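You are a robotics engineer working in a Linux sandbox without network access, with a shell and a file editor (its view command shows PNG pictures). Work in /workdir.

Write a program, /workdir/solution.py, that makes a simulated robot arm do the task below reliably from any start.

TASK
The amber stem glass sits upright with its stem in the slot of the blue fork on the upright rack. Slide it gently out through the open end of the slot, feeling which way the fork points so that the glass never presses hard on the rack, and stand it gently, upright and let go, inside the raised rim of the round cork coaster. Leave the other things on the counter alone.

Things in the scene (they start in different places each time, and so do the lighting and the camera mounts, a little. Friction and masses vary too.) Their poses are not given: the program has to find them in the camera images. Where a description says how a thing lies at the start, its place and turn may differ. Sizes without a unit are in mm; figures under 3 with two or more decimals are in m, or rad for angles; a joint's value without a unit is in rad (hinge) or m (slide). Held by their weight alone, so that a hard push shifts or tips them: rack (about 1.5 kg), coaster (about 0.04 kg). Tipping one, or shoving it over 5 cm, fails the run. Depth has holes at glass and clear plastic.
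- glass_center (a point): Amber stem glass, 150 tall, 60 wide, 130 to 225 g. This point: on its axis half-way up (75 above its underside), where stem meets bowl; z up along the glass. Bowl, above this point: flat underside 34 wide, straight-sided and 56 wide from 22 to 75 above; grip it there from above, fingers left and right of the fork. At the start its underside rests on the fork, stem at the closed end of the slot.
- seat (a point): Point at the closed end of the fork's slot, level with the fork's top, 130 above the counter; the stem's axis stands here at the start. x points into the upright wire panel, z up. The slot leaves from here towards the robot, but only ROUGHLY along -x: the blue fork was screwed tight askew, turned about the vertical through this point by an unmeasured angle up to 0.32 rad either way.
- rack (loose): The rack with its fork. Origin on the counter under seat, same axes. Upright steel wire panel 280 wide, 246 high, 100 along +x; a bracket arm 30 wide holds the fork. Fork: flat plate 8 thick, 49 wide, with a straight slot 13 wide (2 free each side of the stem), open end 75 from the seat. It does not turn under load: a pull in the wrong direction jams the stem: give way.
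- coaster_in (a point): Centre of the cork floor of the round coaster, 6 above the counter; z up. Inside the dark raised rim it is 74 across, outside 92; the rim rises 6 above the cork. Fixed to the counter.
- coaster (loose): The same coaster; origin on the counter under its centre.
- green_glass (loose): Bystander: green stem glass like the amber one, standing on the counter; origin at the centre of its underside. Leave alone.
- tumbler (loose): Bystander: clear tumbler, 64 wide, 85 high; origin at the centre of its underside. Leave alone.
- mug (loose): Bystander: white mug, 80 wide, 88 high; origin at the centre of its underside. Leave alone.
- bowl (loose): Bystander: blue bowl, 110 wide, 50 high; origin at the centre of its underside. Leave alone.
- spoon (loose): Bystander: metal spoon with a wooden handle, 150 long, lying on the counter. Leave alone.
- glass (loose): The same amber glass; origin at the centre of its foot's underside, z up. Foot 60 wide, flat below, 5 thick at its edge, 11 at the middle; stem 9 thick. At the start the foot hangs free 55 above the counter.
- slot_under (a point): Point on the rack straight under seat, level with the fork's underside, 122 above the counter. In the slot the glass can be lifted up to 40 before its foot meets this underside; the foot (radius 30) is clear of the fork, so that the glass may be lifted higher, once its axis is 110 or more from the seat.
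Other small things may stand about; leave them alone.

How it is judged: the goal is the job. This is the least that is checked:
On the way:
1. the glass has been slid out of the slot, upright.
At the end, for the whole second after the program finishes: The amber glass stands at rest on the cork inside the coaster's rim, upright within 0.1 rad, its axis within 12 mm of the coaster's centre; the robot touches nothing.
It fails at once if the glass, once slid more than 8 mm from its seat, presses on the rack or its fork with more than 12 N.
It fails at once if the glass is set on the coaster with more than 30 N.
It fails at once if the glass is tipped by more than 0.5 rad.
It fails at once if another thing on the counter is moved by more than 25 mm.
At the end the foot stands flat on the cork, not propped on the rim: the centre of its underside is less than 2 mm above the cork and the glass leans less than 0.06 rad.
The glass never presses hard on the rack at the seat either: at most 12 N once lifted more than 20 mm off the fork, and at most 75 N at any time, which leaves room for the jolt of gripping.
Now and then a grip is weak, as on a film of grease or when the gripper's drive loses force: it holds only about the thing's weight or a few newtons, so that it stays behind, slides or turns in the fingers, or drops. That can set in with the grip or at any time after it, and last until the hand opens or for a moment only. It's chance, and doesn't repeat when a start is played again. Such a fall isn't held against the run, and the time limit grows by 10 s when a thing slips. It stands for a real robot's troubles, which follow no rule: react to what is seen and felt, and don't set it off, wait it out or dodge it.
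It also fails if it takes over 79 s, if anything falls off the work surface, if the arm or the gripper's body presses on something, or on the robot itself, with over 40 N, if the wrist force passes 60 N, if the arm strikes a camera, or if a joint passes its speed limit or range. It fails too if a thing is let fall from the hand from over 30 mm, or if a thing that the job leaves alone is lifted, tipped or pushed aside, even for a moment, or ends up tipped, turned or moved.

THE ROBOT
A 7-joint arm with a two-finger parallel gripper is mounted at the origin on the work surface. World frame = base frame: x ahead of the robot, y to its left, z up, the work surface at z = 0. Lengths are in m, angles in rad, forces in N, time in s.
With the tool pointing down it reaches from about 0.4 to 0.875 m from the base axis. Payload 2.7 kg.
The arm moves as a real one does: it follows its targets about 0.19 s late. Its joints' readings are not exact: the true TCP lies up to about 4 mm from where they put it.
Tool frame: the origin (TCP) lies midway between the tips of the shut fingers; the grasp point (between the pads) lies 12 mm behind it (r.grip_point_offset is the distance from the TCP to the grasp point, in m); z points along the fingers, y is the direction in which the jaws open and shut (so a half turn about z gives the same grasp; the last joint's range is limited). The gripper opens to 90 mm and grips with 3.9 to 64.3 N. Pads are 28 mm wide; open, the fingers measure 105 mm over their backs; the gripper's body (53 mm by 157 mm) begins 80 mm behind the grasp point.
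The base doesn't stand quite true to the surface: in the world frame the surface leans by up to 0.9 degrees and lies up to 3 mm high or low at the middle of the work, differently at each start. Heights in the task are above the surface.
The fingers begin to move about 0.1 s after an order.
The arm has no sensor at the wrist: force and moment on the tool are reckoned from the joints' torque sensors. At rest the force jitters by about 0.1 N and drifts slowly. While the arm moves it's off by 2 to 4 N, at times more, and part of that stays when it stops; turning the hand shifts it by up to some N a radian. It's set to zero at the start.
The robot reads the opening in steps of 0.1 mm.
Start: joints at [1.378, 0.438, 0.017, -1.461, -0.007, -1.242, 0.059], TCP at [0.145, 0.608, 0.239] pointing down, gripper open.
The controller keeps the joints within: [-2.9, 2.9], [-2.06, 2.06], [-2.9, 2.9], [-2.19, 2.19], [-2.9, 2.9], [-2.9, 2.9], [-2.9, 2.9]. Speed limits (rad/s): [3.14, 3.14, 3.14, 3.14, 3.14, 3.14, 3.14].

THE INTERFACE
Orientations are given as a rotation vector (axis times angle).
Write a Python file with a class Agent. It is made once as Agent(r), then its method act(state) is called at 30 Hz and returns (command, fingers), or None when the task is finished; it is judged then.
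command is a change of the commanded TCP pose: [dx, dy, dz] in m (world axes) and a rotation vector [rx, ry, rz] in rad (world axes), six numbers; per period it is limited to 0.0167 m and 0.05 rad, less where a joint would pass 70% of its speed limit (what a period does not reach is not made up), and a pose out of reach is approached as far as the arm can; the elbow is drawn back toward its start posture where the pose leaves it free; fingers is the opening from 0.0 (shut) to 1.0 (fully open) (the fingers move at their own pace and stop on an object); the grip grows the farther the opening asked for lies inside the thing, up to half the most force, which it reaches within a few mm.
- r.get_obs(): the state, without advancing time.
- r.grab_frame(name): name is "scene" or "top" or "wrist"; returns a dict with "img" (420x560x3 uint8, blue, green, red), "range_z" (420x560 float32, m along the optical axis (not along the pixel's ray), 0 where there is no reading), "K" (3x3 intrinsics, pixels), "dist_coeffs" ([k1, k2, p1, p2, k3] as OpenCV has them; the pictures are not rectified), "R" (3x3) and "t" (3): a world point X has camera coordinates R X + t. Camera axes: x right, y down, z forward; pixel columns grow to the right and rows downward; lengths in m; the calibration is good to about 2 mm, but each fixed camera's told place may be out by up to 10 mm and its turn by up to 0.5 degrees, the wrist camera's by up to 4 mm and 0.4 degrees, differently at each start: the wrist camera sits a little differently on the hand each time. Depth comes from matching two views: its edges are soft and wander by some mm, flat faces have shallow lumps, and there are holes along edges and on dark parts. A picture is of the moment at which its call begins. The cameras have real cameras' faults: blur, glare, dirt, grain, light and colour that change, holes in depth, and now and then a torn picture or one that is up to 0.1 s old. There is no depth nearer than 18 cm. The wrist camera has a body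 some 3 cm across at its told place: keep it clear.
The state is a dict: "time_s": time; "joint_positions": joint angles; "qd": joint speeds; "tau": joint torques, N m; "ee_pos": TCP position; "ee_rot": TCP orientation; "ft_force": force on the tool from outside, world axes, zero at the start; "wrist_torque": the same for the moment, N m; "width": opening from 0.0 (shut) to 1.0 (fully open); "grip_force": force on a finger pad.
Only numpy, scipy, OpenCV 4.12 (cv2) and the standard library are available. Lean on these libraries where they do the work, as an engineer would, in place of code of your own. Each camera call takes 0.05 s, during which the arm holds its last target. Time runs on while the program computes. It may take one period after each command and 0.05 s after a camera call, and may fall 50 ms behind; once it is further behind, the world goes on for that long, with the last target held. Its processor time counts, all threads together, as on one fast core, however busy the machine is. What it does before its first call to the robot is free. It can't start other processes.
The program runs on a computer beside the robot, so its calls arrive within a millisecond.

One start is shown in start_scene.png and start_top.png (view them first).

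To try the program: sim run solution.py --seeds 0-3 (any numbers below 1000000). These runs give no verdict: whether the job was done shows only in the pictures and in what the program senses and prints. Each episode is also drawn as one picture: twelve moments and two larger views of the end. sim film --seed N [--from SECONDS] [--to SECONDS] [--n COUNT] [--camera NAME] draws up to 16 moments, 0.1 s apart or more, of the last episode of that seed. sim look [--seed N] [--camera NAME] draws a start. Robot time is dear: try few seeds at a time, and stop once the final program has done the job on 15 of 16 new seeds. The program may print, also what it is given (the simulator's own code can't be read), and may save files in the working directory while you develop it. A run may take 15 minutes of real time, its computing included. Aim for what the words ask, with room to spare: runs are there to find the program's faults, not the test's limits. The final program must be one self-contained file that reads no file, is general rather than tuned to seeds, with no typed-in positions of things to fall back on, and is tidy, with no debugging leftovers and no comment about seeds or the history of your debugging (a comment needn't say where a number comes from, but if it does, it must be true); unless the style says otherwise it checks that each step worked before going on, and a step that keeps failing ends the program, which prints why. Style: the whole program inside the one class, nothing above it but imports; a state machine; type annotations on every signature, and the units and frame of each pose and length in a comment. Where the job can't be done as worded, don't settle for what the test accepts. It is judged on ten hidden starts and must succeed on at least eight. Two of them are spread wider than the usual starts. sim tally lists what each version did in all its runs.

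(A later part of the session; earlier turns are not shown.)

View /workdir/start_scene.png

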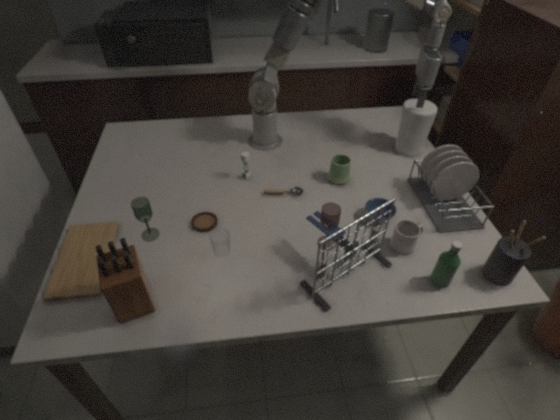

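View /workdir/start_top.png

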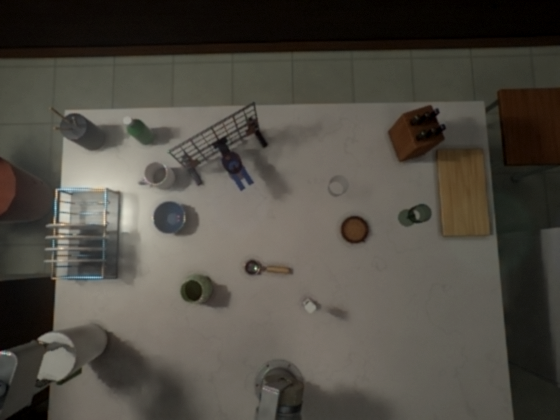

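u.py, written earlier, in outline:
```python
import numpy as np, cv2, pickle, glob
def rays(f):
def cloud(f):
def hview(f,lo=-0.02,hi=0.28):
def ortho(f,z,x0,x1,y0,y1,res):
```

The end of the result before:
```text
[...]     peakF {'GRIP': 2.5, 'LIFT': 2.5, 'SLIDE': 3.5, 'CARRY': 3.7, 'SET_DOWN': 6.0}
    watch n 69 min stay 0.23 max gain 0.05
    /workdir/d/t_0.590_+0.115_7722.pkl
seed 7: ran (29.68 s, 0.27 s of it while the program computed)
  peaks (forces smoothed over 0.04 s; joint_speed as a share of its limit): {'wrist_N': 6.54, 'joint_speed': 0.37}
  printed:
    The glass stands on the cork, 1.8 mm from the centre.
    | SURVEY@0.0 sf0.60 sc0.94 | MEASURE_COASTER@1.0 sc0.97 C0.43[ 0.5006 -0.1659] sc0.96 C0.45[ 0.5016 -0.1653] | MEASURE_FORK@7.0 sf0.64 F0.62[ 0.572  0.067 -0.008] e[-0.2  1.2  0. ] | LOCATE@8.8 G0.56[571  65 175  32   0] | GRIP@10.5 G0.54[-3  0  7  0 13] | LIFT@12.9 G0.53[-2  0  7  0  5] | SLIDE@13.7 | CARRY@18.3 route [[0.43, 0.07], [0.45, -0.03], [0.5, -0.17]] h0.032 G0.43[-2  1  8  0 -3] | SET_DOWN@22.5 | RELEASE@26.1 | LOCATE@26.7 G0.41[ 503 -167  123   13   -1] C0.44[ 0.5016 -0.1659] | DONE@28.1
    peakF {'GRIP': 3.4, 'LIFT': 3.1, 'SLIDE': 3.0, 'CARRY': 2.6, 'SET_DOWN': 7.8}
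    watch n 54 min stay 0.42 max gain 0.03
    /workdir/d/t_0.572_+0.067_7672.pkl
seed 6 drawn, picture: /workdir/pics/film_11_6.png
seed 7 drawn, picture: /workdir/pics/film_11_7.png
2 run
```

```bash
cd /workdir; cat >> u.py <<'E'
def load(p):
    d=pickle.load(open(p,'rb'))
    for a,t,n,f in d['fr']:
        f['img']=cv2.imdecode(f['img'],1)
        if 'range_z' in f: f['range_z']=np.float32(f['range_z'])
    return d
def mapimg(d):
    c=lambda h:cv2.applyColorMap(np.uint8(np.clip(h/0.06,0,1)*255),cv2.COLORMAP_TURBO)
    a=c(d['heights']);a[np.isinf(d['heights'])]=0;b=c(d['floor'])
    o=[]
    for im in (a,b):
        im=cv2.resize(im,None,fx=2,fy=2,interpolation=0)
        if d['route']: cv2.polylines(im,[np.int32((np.array(d['route'][0])-[0.15,-0.65])[:,::-1]/0.0025)],0,(255,255,255))
        o.append(im[::-1,::-1])
    return np.hstack(o)
E
python3 -c "
from u import *
d=load('d/t_0.590_+0.115_7722.pkl');e=load('d/t_0.572_+0.067_7672.pkl')
V=[x for x in d['fr'] if 'K' in x[3]][::3];print([(x[0],x[1]) for x in V])
cv2.imwrite('m.png',np.vstack([np.hstack([V[i][3]['img'] for i in r]) for r in ((1,2,3),(4,7,8))]))
cv2.imwrite('m2.png',np.vstack([mapimg(d),mapimg(e)]))"
```

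View /workdir/m.png

View /workdir/m2.png

```text
[('SURVEY', 0.0), ('MEASURE_COASTER', 6.0833), ('MEASURE_COASTER', 7.9333), ('MEASURE_FORK', 10.4833), ('LOCATE', 12.2333), ('GRIP', 14.1167), ('LIFT', 15.4667), ('CARRY', 26.6), ('LOCATE', 32.4833), ('LOCATE', 33.1667), ('LOCATE', 33.85), ('LOCATE', 34.5333), ('LOCATE', 35.2167)]
```

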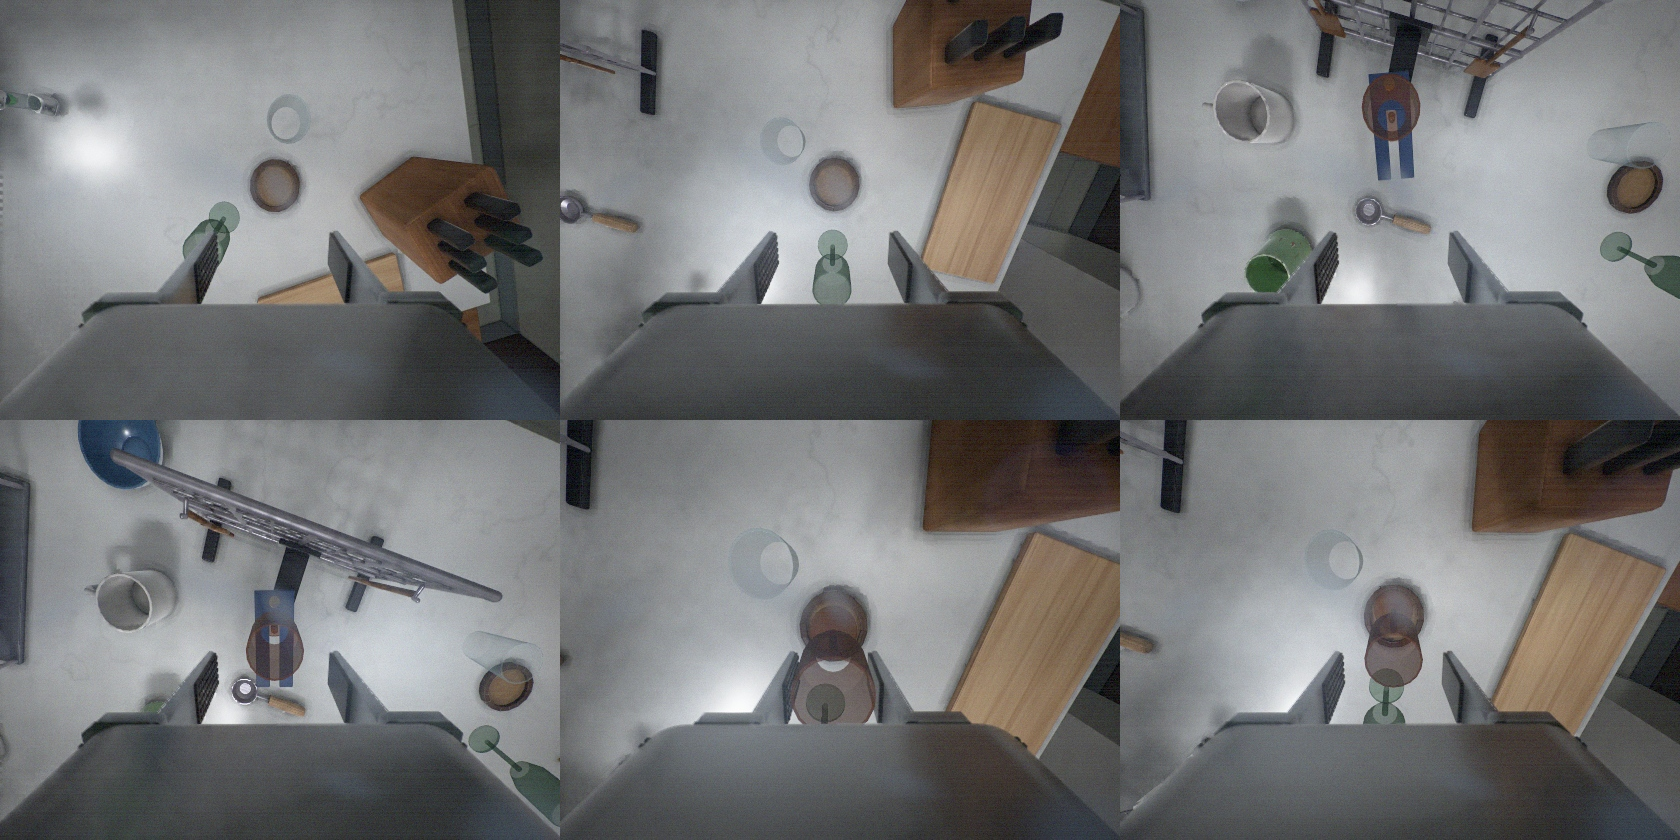

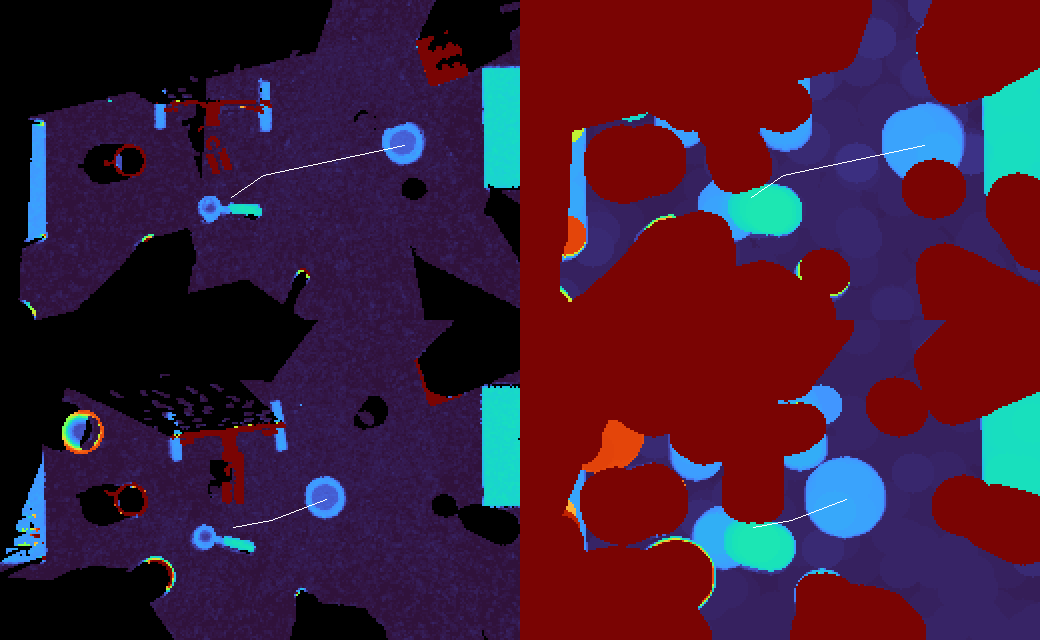

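```bash
cd /workdir; cat > off.py <<'E'
from u import *
import importlib, solution
from scipy.spatial.transform import Rotation
np.set_printoptions(precision=4,suppress=True,linewidth=200)
class R:
    grip_point_offset=0.0115
    def __init__(s,o): s.o=o; s.q=[]
    def get_obs(s): return s.o
    def grab_frame(s,n): return s.q.pop(0)
def agent(d,cls=solution.Agent):
    a=cls(R(d['log'][0][3])); a.seat,a.yaw,a.coaster,a.counter,a.hand_projection=d['seat'],d['yaw'],d['coaster'],d['counter'],d['P']; return a
def views(d,a):
    F=[x for x in d['fr'] if 'K' in x[3]];T=np.array([l[3]['time_s'] for l in d['log']])
    for i in range(0,len(F),3):
        a.obs=d['log'][np.argmin(abs(T-F[i][1]))][3]; a.r.q=[x[3] for x in F[i:i+3]]
        yield F[i][0],F[i][1],F[i][2],a._view(F[i][2]),F[i][3]['img']
E
cat > t1.py <<'E'
from off import *
out=[]
for p in sorted(glob.glob('d/t_*')):
    d=load(p);a=agent(d)
    print(p);print(np.c_[d['W'][:,:3],d['W'][:,[3,5,7]]*1000][::3].round(2))
    fr=[x for x in d['fr'] if x[0]=='CARRY' and 'K' not in x[3]]
    img=np.median([x[3]['img'] for x in fr[6:-6]],0);am=a._colour_cues(img)[2]
    out.append(cv2.resize(np.uint8(img)[140:310,205:345],None,fx=5,fy=5,interpolation=cv2.INTER_CUBIC))
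    out.append(cv2.resize(cv2.cvtColor(cv2.normalize(am[140:310,205:345],None,0,255,cv2.NORM_MINMAX,cv2.CV_8U),cv2.COLOR_GRAY2BGR),None,fx=5,fy=5,interpolation=cv2.INTER_CUBIC))
    s,q=a._fit_glass(d['P'],am,np.array([0,0,.008,0,0]),(.008,.008,.01,0,.1));print(s,q)
    ang=np.linspace(-np.pi,np.pi,64,endpoint=False)
    for r0,h,arc in ((.03,.003,3.2),(.017,.075,3.2),(.028,.097,1.3),(.027,.15,2.2)):
        A=ang[abs(ang)<arc];pr=[]
        for r in r0+np.arange(-4,4.1,.5)*1e-3:
            P=a._lean(q).apply(np.c_[r*np.cos(A),r*np.sin(A),0*A+h-.116])+q[:3]
            uv=cv2.perspectiveTransform(np.float32(P)[None],d['P']);pr.append(cv2.remap(am,uv,None,1).mean())
        print(r0,h,(np.diff(pr)*100).round().astype(int))
cv2.imwrite('m.png',np.hstack(out))
out=[]
for p in sorted(glob.glob('d/q_*')):
    q=pickle.load(open(p,'rb'));a=solution.Agent(R(q['log'][0]));row=[]
    for n in ('top','scene','c1','f1'):
        a.r.q=(q[n]*3)[:3];v=a._view('x')
        h=a._plan_image(v,(v.depth==0)*1.+0.3,np.array([.3,-.55]),.7,.0025,.05);row.append(np.uint8(h[::-1,::-1]/1.3*255))
    out.append(np.hstack(row))
cv2.imwrite('m2.png',np.vstack(out))
E
python3 t1.py
```

View /workdir/m.png

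View /workdir/m2.png

```text
d/t_0.572_+0.067_7672.pkl
[[ 13.72   0.53   0.53  -0.06  -0.09  -0.97]
 [ 14.32   0.52   0.52   0.03  -0.01  -1.71]
 [ 14.88   0.49   0.49  -0.21  -0.48   4.6 ]
 [ 15.42   0.46   0.45  -0.57  -0.42  17.94]
 [ 15.98   0.45   0.45  -0.04   0.25  -7.78]
 [ 16.52   0.47   0.47   0.09   0.3   -7.97]
 [ 17.08   0.46   0.46  -0.14   0.13  -5.54]
 [ 17.62   0.49   0.48  -0.15   0.2   -7.53]
 [ 18.18   0.55   0.54  -0.14   0.25 -10.92]
 [ 18.73   0.56   0.54   0.07   0.68 -11.65]
 [ 19.27   0.57   0.54   0.21   0.71 -12.5 ]
 [ 19.82   0.52   0.51   0.11   0.46  -8.74]
 [ 20.38   0.58   0.56  -0.06   0.31 -12.6 ]
 [ 20.92   0.62   0.6    0.36   0.84 -10.01]
 [ 21.48   0.59   0.57   0.5    0.91 -11.  ]
 [ 22.02   0.49   0.49   0.06   0.54  -1.39]
 [ 23.19   0.42   0.42   0.    -0.    -0.  ]
 [ 23.74   0.43   0.43  -0.12  -0.12  -1.28]]
0.5302862524986267 [-0.0021  0.0006  0.0077  0.     -0.0011]
0.03 0.003 [ 0 -1 -1 -1 -2 -2 -3 -3 -4 -4 -3 -3 -3 -2 -1 -1]
0.017 0.075 [-1 -1 -1 -1 -1  0  1  2  3  4  3  2  1  0  0 -1]
0.028 0.097 [  0   0  -1  -2  -4  -7  -9 -11 -10  -7  -4  -2  -1  -1   0   0]
0.027 0.15 [ 2  3  4  6  7  7  5  3  0 -2 -5 -5 -4 -2 -1  0]
d/t_0.590_+0.115_7722.pkl
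[[ 15.47   0.49   0.49  -0.    -0.     0.  ]
 [ 16.07   0.49   0.49   0.04  -0.43  -4.81]
 [ 16.62   0.46   0.46  -0.55  -0.13   8.48]
 [ 17.17   0.44   0.43  -0.27  -1.3    5.77]
 [ 17.72   0.47   0.46  -0.16  -0.93  -8.  ]
 [ 18.27   0.44   0.44   0.08   0.01  -8.61]
 [ 18.82   0.47   0.46  -0.24  -0.14  -4.31]
 [ 19.37   0.46   0.46  -0.26  -0.35  -2.03]
 [ 19.92   0.5    0.5   -0.05  -0.47  -0.14]
 [ 20.47   0.49   0.49  -0.08  -0.31  -2.51]
 [ 21.02   0.49   0.49  -0.15  -0.68  -4.05]
 [ 21.57   0.5    0.49   0.1    0.    -9.1 ]
 [ 22.12   0.49   0.49   0.27   0.3   -1.87]
 [ 22.67   0.51   0.51   0.29   0.12   2.46]
 [ 23.22   0.49   0.47   0.4   -0.26   0.67]
 [ 23.77   0.51   0.5    0.53   0.24   0.56]
 [ 24.32   0.47   0.47   0.02  -0.2   -9.11]
 [ 24.87   0.51   0.51   0.35   0.08  -3.08]
 [ 25.42   0.47   0.47  -0.01  -0.2   -0.95]
 [ 25.97   0.38   0.37  -0.66  -0.9   -1.72]
 [ 27.57   0.29   0.27   1.31   0.13 -34.6 ]
 [ 27.95   0.29   0.28  -0.26   0.47   7.13]
 [ 28.33   0.27   0.25   0.92   0.24 -16.48]]
0.48873481154441833 [-0.0024 -0.0002  0.0064  0.      0.016 ]
0.03 0.003 [ 0  0  0 -1 -1 -2 -2 -3 -3 -3 -3 -2 -2 -2 -1 -1]
0.017 0.075 [0 0 0 0 0 0 1 2 3 3 3 2 1 1 0 0]
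0.028 0.097 [ 0  0  0 -1 -1 -4 -6 -8 -7 -5 -3 -1 -1  0  0  0]
0.027 0.15 [ 1  2  3  5  6  5  4  2  0 -3 -5 -6 -4 -2  0  0]
```

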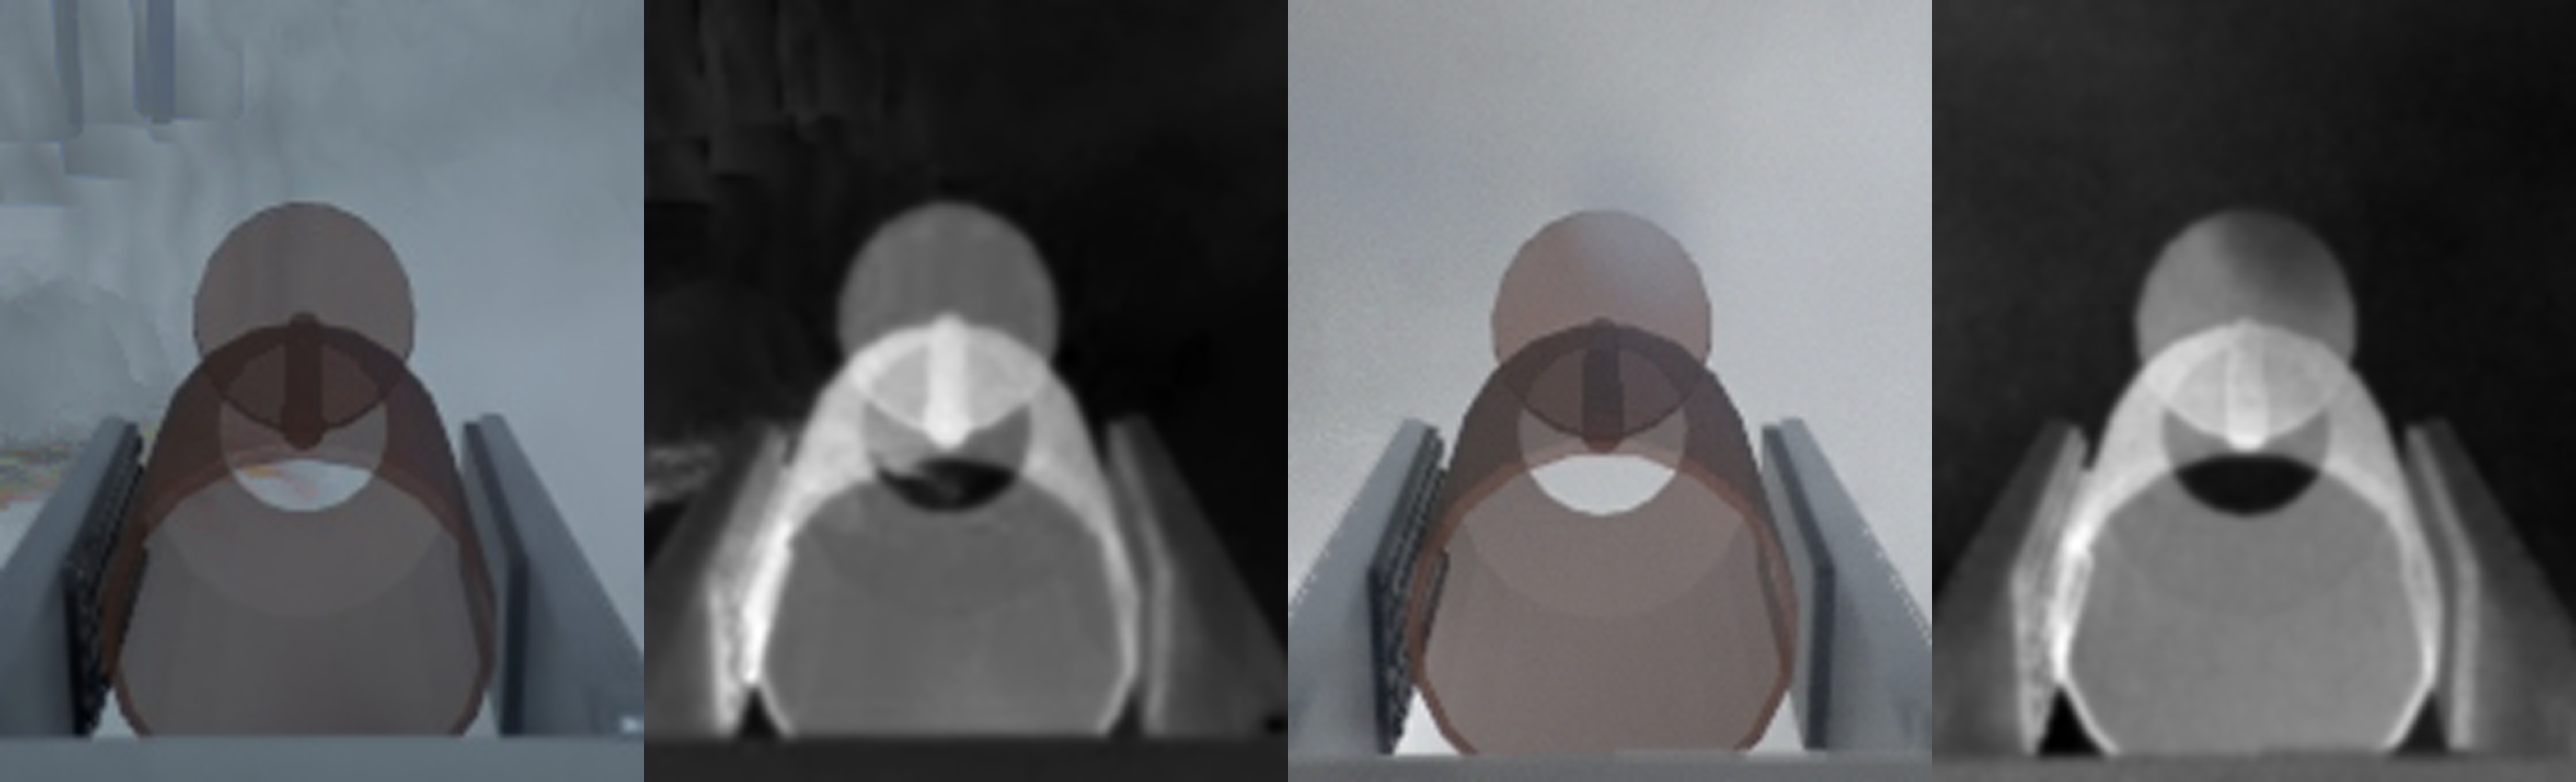

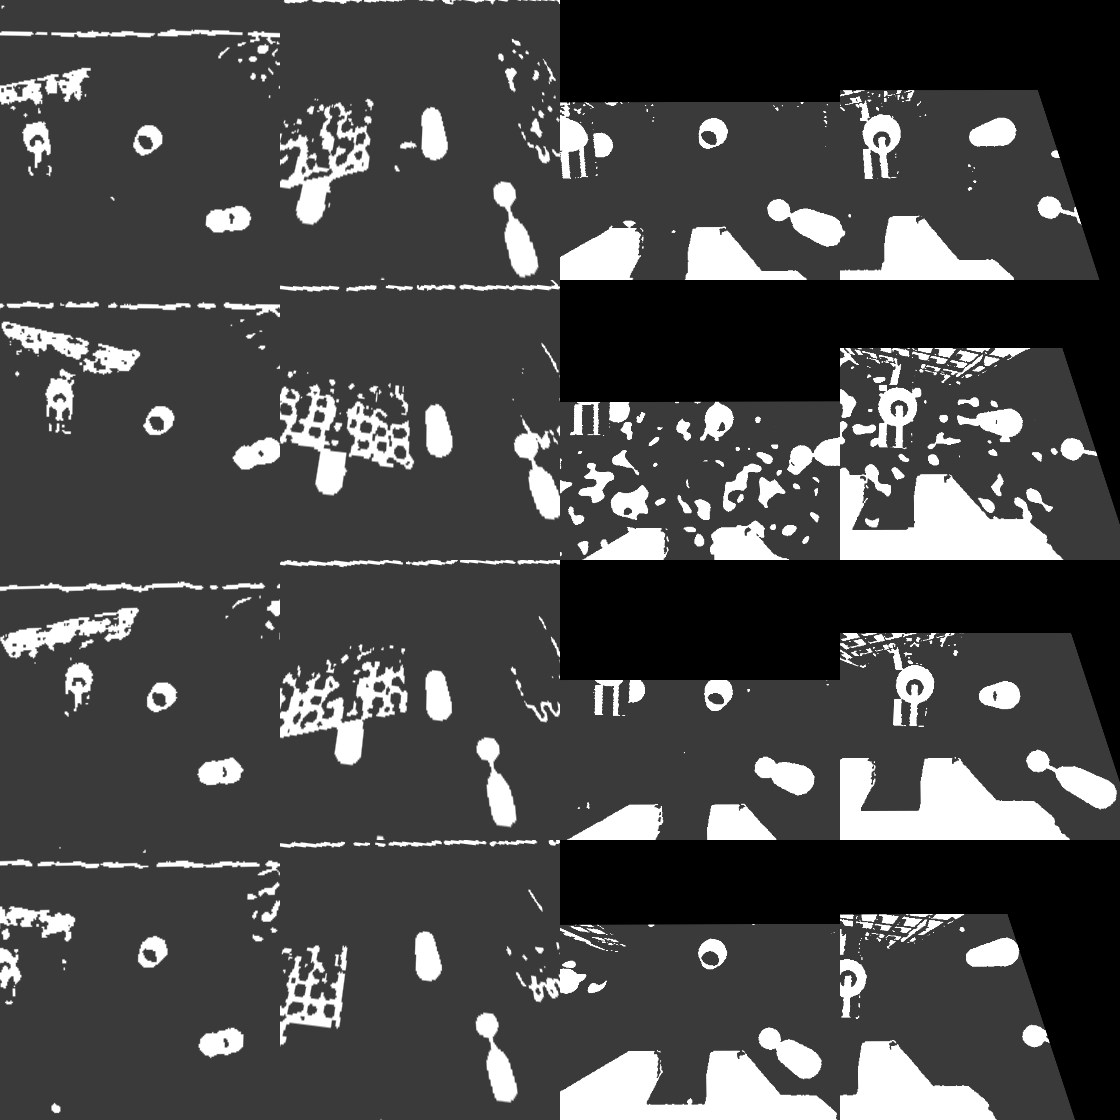

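```bash
cd /workdir; cat > t2.py <<'E'
from off import *
class A(solution.Agent):
    def _glass_edges(self):
        points=[]
        for offset in (self.D,-self.D):
            for radius,up,arc,count,side in self.C:
                angle=((np.arange(count)+0.5)/count*2-1)*arc
                points.append(np.c_[(radius+side*offset)*np.c_[np.cos(angle),np.sin(angle)],np.full(count,up-self.WAIST)])
        return np.concatenate(points)
    def _contrast(s,P,c,h,l,sc): return solution.Agent._contrast(P,c,h,l,s.S)
    def _colour_cues(s,im):
        w,l,_=solution.Agent._colour_cues(im);return w,l,w-s.Kk*l
C0=((0.030,0.003,np.pi,24,-1),(0.017,0.075,np.pi,16,1),(0.028,0.097,1.3,16,-1),(0.026,0.150,np.pi,28,1),(0.0283,0.150,np.pi,28,-1))
C1=((0.030,0.003,np.pi,24,-1),(0.017,0.075,np.pi,16,1),(0.0275,0.097,1.3,16,-1),(0.0248,0.150,np.pi,32,1),(0.0278,0.150,np.pi,32,-1))
D=[load(p) for p in sorted(glob.glob('d/t_*'))]
for A.C,A.D,A.S,A.Kk in ((C0,.0015,.25,.5),(C1,.0015,.25,.5),(C1,.0015,.1,.5),(C1,.0015,.1,.2),(C1,.0015,.1,1.),(C1,.0015,.05,.5),(C1,.0012,.08,.5)):
  print(A.C[3][0],A.D,A.S,A.Kk)
  for d in D:
    a=agent(d,A);o='';nl=0
    for st,t,n,v,im in views(d,a):
        if st=='LOCATE':
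            nl+=1
            if nl>2: continue
            near=d['seat'] if t<15 else d['coaster']
            s,q=a._fit_standing_glass(v,near)
            xy=near+np.mgrid[-30:31,-30:31].reshape(2,-1).T*0.002;ps=np.c_[xy,a._support_z(xy)+a.WAIST,0*xy];sc=a._glass_score(v.projection,v.amber,ps,a.yaw);far=np.linalg.norm(xy-near,axis=1)>.012
            o+=f' L{s:.2f}({sc[~far].max():.2f}/{sc[far].max():.2f}){((q-np.r_[near,q[2],0,0])*1e3).round().astype(int)[[0,1,3,4]]}'
        if st in('LIFT','CARRY'):
            s,q=a._fit_glass(d['P'],v.amber,np.array([0,0,.01,0,0]),(.008,.005,.014,0,.2));o+=f' {st[0]}{s:.2f}{(q*1e3).round(1)[[0,2,4]]}'
    print('   ',o)
E
python3 t2.py
```

```text
0.026 0.0015 0.25 0.5
     L0.49(0.41/0.11)[-1 -2 37  9] L0.50[-2.5  7.  11.9] C0.41[-2.   7.9 -3.5] L0.41(0.37/0.21)[2 1 2 3]
     L0.32(0.28/0.10)[ 1 -2 18 25] L0.46[-3.   6.  26.7] C0.31[-4.4  5.1 45.4] L0.21(0.11/0.17)[ 31  10 -57  36]
0.0248 0.0015 0.25 0.5
     L0.60(0.55/0.10)[-1 -1 31 11] L0.51[ 0.1 11.9 26. ] C0.43[-0.  11.8 42.9] L0.56(0.52/0.22)[2 0 9 0]
     L0.47(0.44/0.10)[ 0 -2  6 16] L0.50[-0.4 11.6 49. ] C0.35[-1.8  9.9 51. ] L0.32(0.25/0.28)[ 31   9 -45  33]
0.0248 0.0015 0.1 0.5
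     L0.71(0.64/0.16)[ -1  -3 -34  11] L0.58[ 0.9 13.  45.7] C0.56[ 1.  12.4 18.6] L0.79(0.74/0.29)[ 2  0 10  3]
     L0.65(0.57/0.17)[ 0 -1 15 21] L0.64[-0.3 11.8 53.4] C0.47[-1.7  9.9 49.8] L0.47(0.33/0.39)[ 31   9 -46  32]
0.0248 0.0015 0.1 0.2
     L0.67(0.60/0.16)[-1 -1 32 10] L0.57[ 0.3 11.9 44.5] C0.52[ 0.7 12.4 18.2] L0.69(0.64/0.26)[ 2  0 10  0]
     L0.62(0.56/0.13)[ 0 -1 16 23] L0.61[-0.6 11.5 50. ] C0.44[-3.8  7.9 64.8] L0.38(0.31/0.29)[ -4   1 123 -78]
0.0248 0.0015 0.1 1.0
     L0.75(0.70/0.17)[  0  -1  20 -20] L0.61[ 1.6 14.3 45. ] C0.58[ 0.9 11.5 18.4] L0.85(0.81/0.38)[ 2  0 12  3]
     L0.66(0.55/0.21)[ 1 -1 12 20] L0.65[ 0.3 12.3 53. ] C0.54[ 0.2 11.5 22.9] L0.53(0.36/0.46)[ 31   9 -46  31]
0.0248 0.0015 0.05 0.5
     L0.76(0.68/0.20)[ -1  -3 -34  11] L0.60[ 1.4 13.6 45.7] C0.62[ 1.3 12.8 20.4] L0.89(0.84/0.37)[ 2  0 12  1]
     L0.75(0.63/0.21)[ 1 -1 14 21] L0.68[-0.3 11.9 53.8] C0.52[-3.8  8.2 82. ] L0.54(0.38/0.44)[ 31   9 -48  29]
0.0248 0.0012 0.08 0.5
     L0.72(0.66/0.16)[ -1  -3 -30  12] L0.58[ 0.6 12.8 41.4] C0.57[ 1.  12.4 19.2] L0.82(0.76/0.30)[ 1  0  9 -1]
     L0.68(0.62/0.17)[ 0 -1 13 20] L0.65[-0.2 12.4 52.1] C0.48[-0.1 11.4 18.5] L0.49(0.35/0.42)[ 31   9 -44  33]
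```

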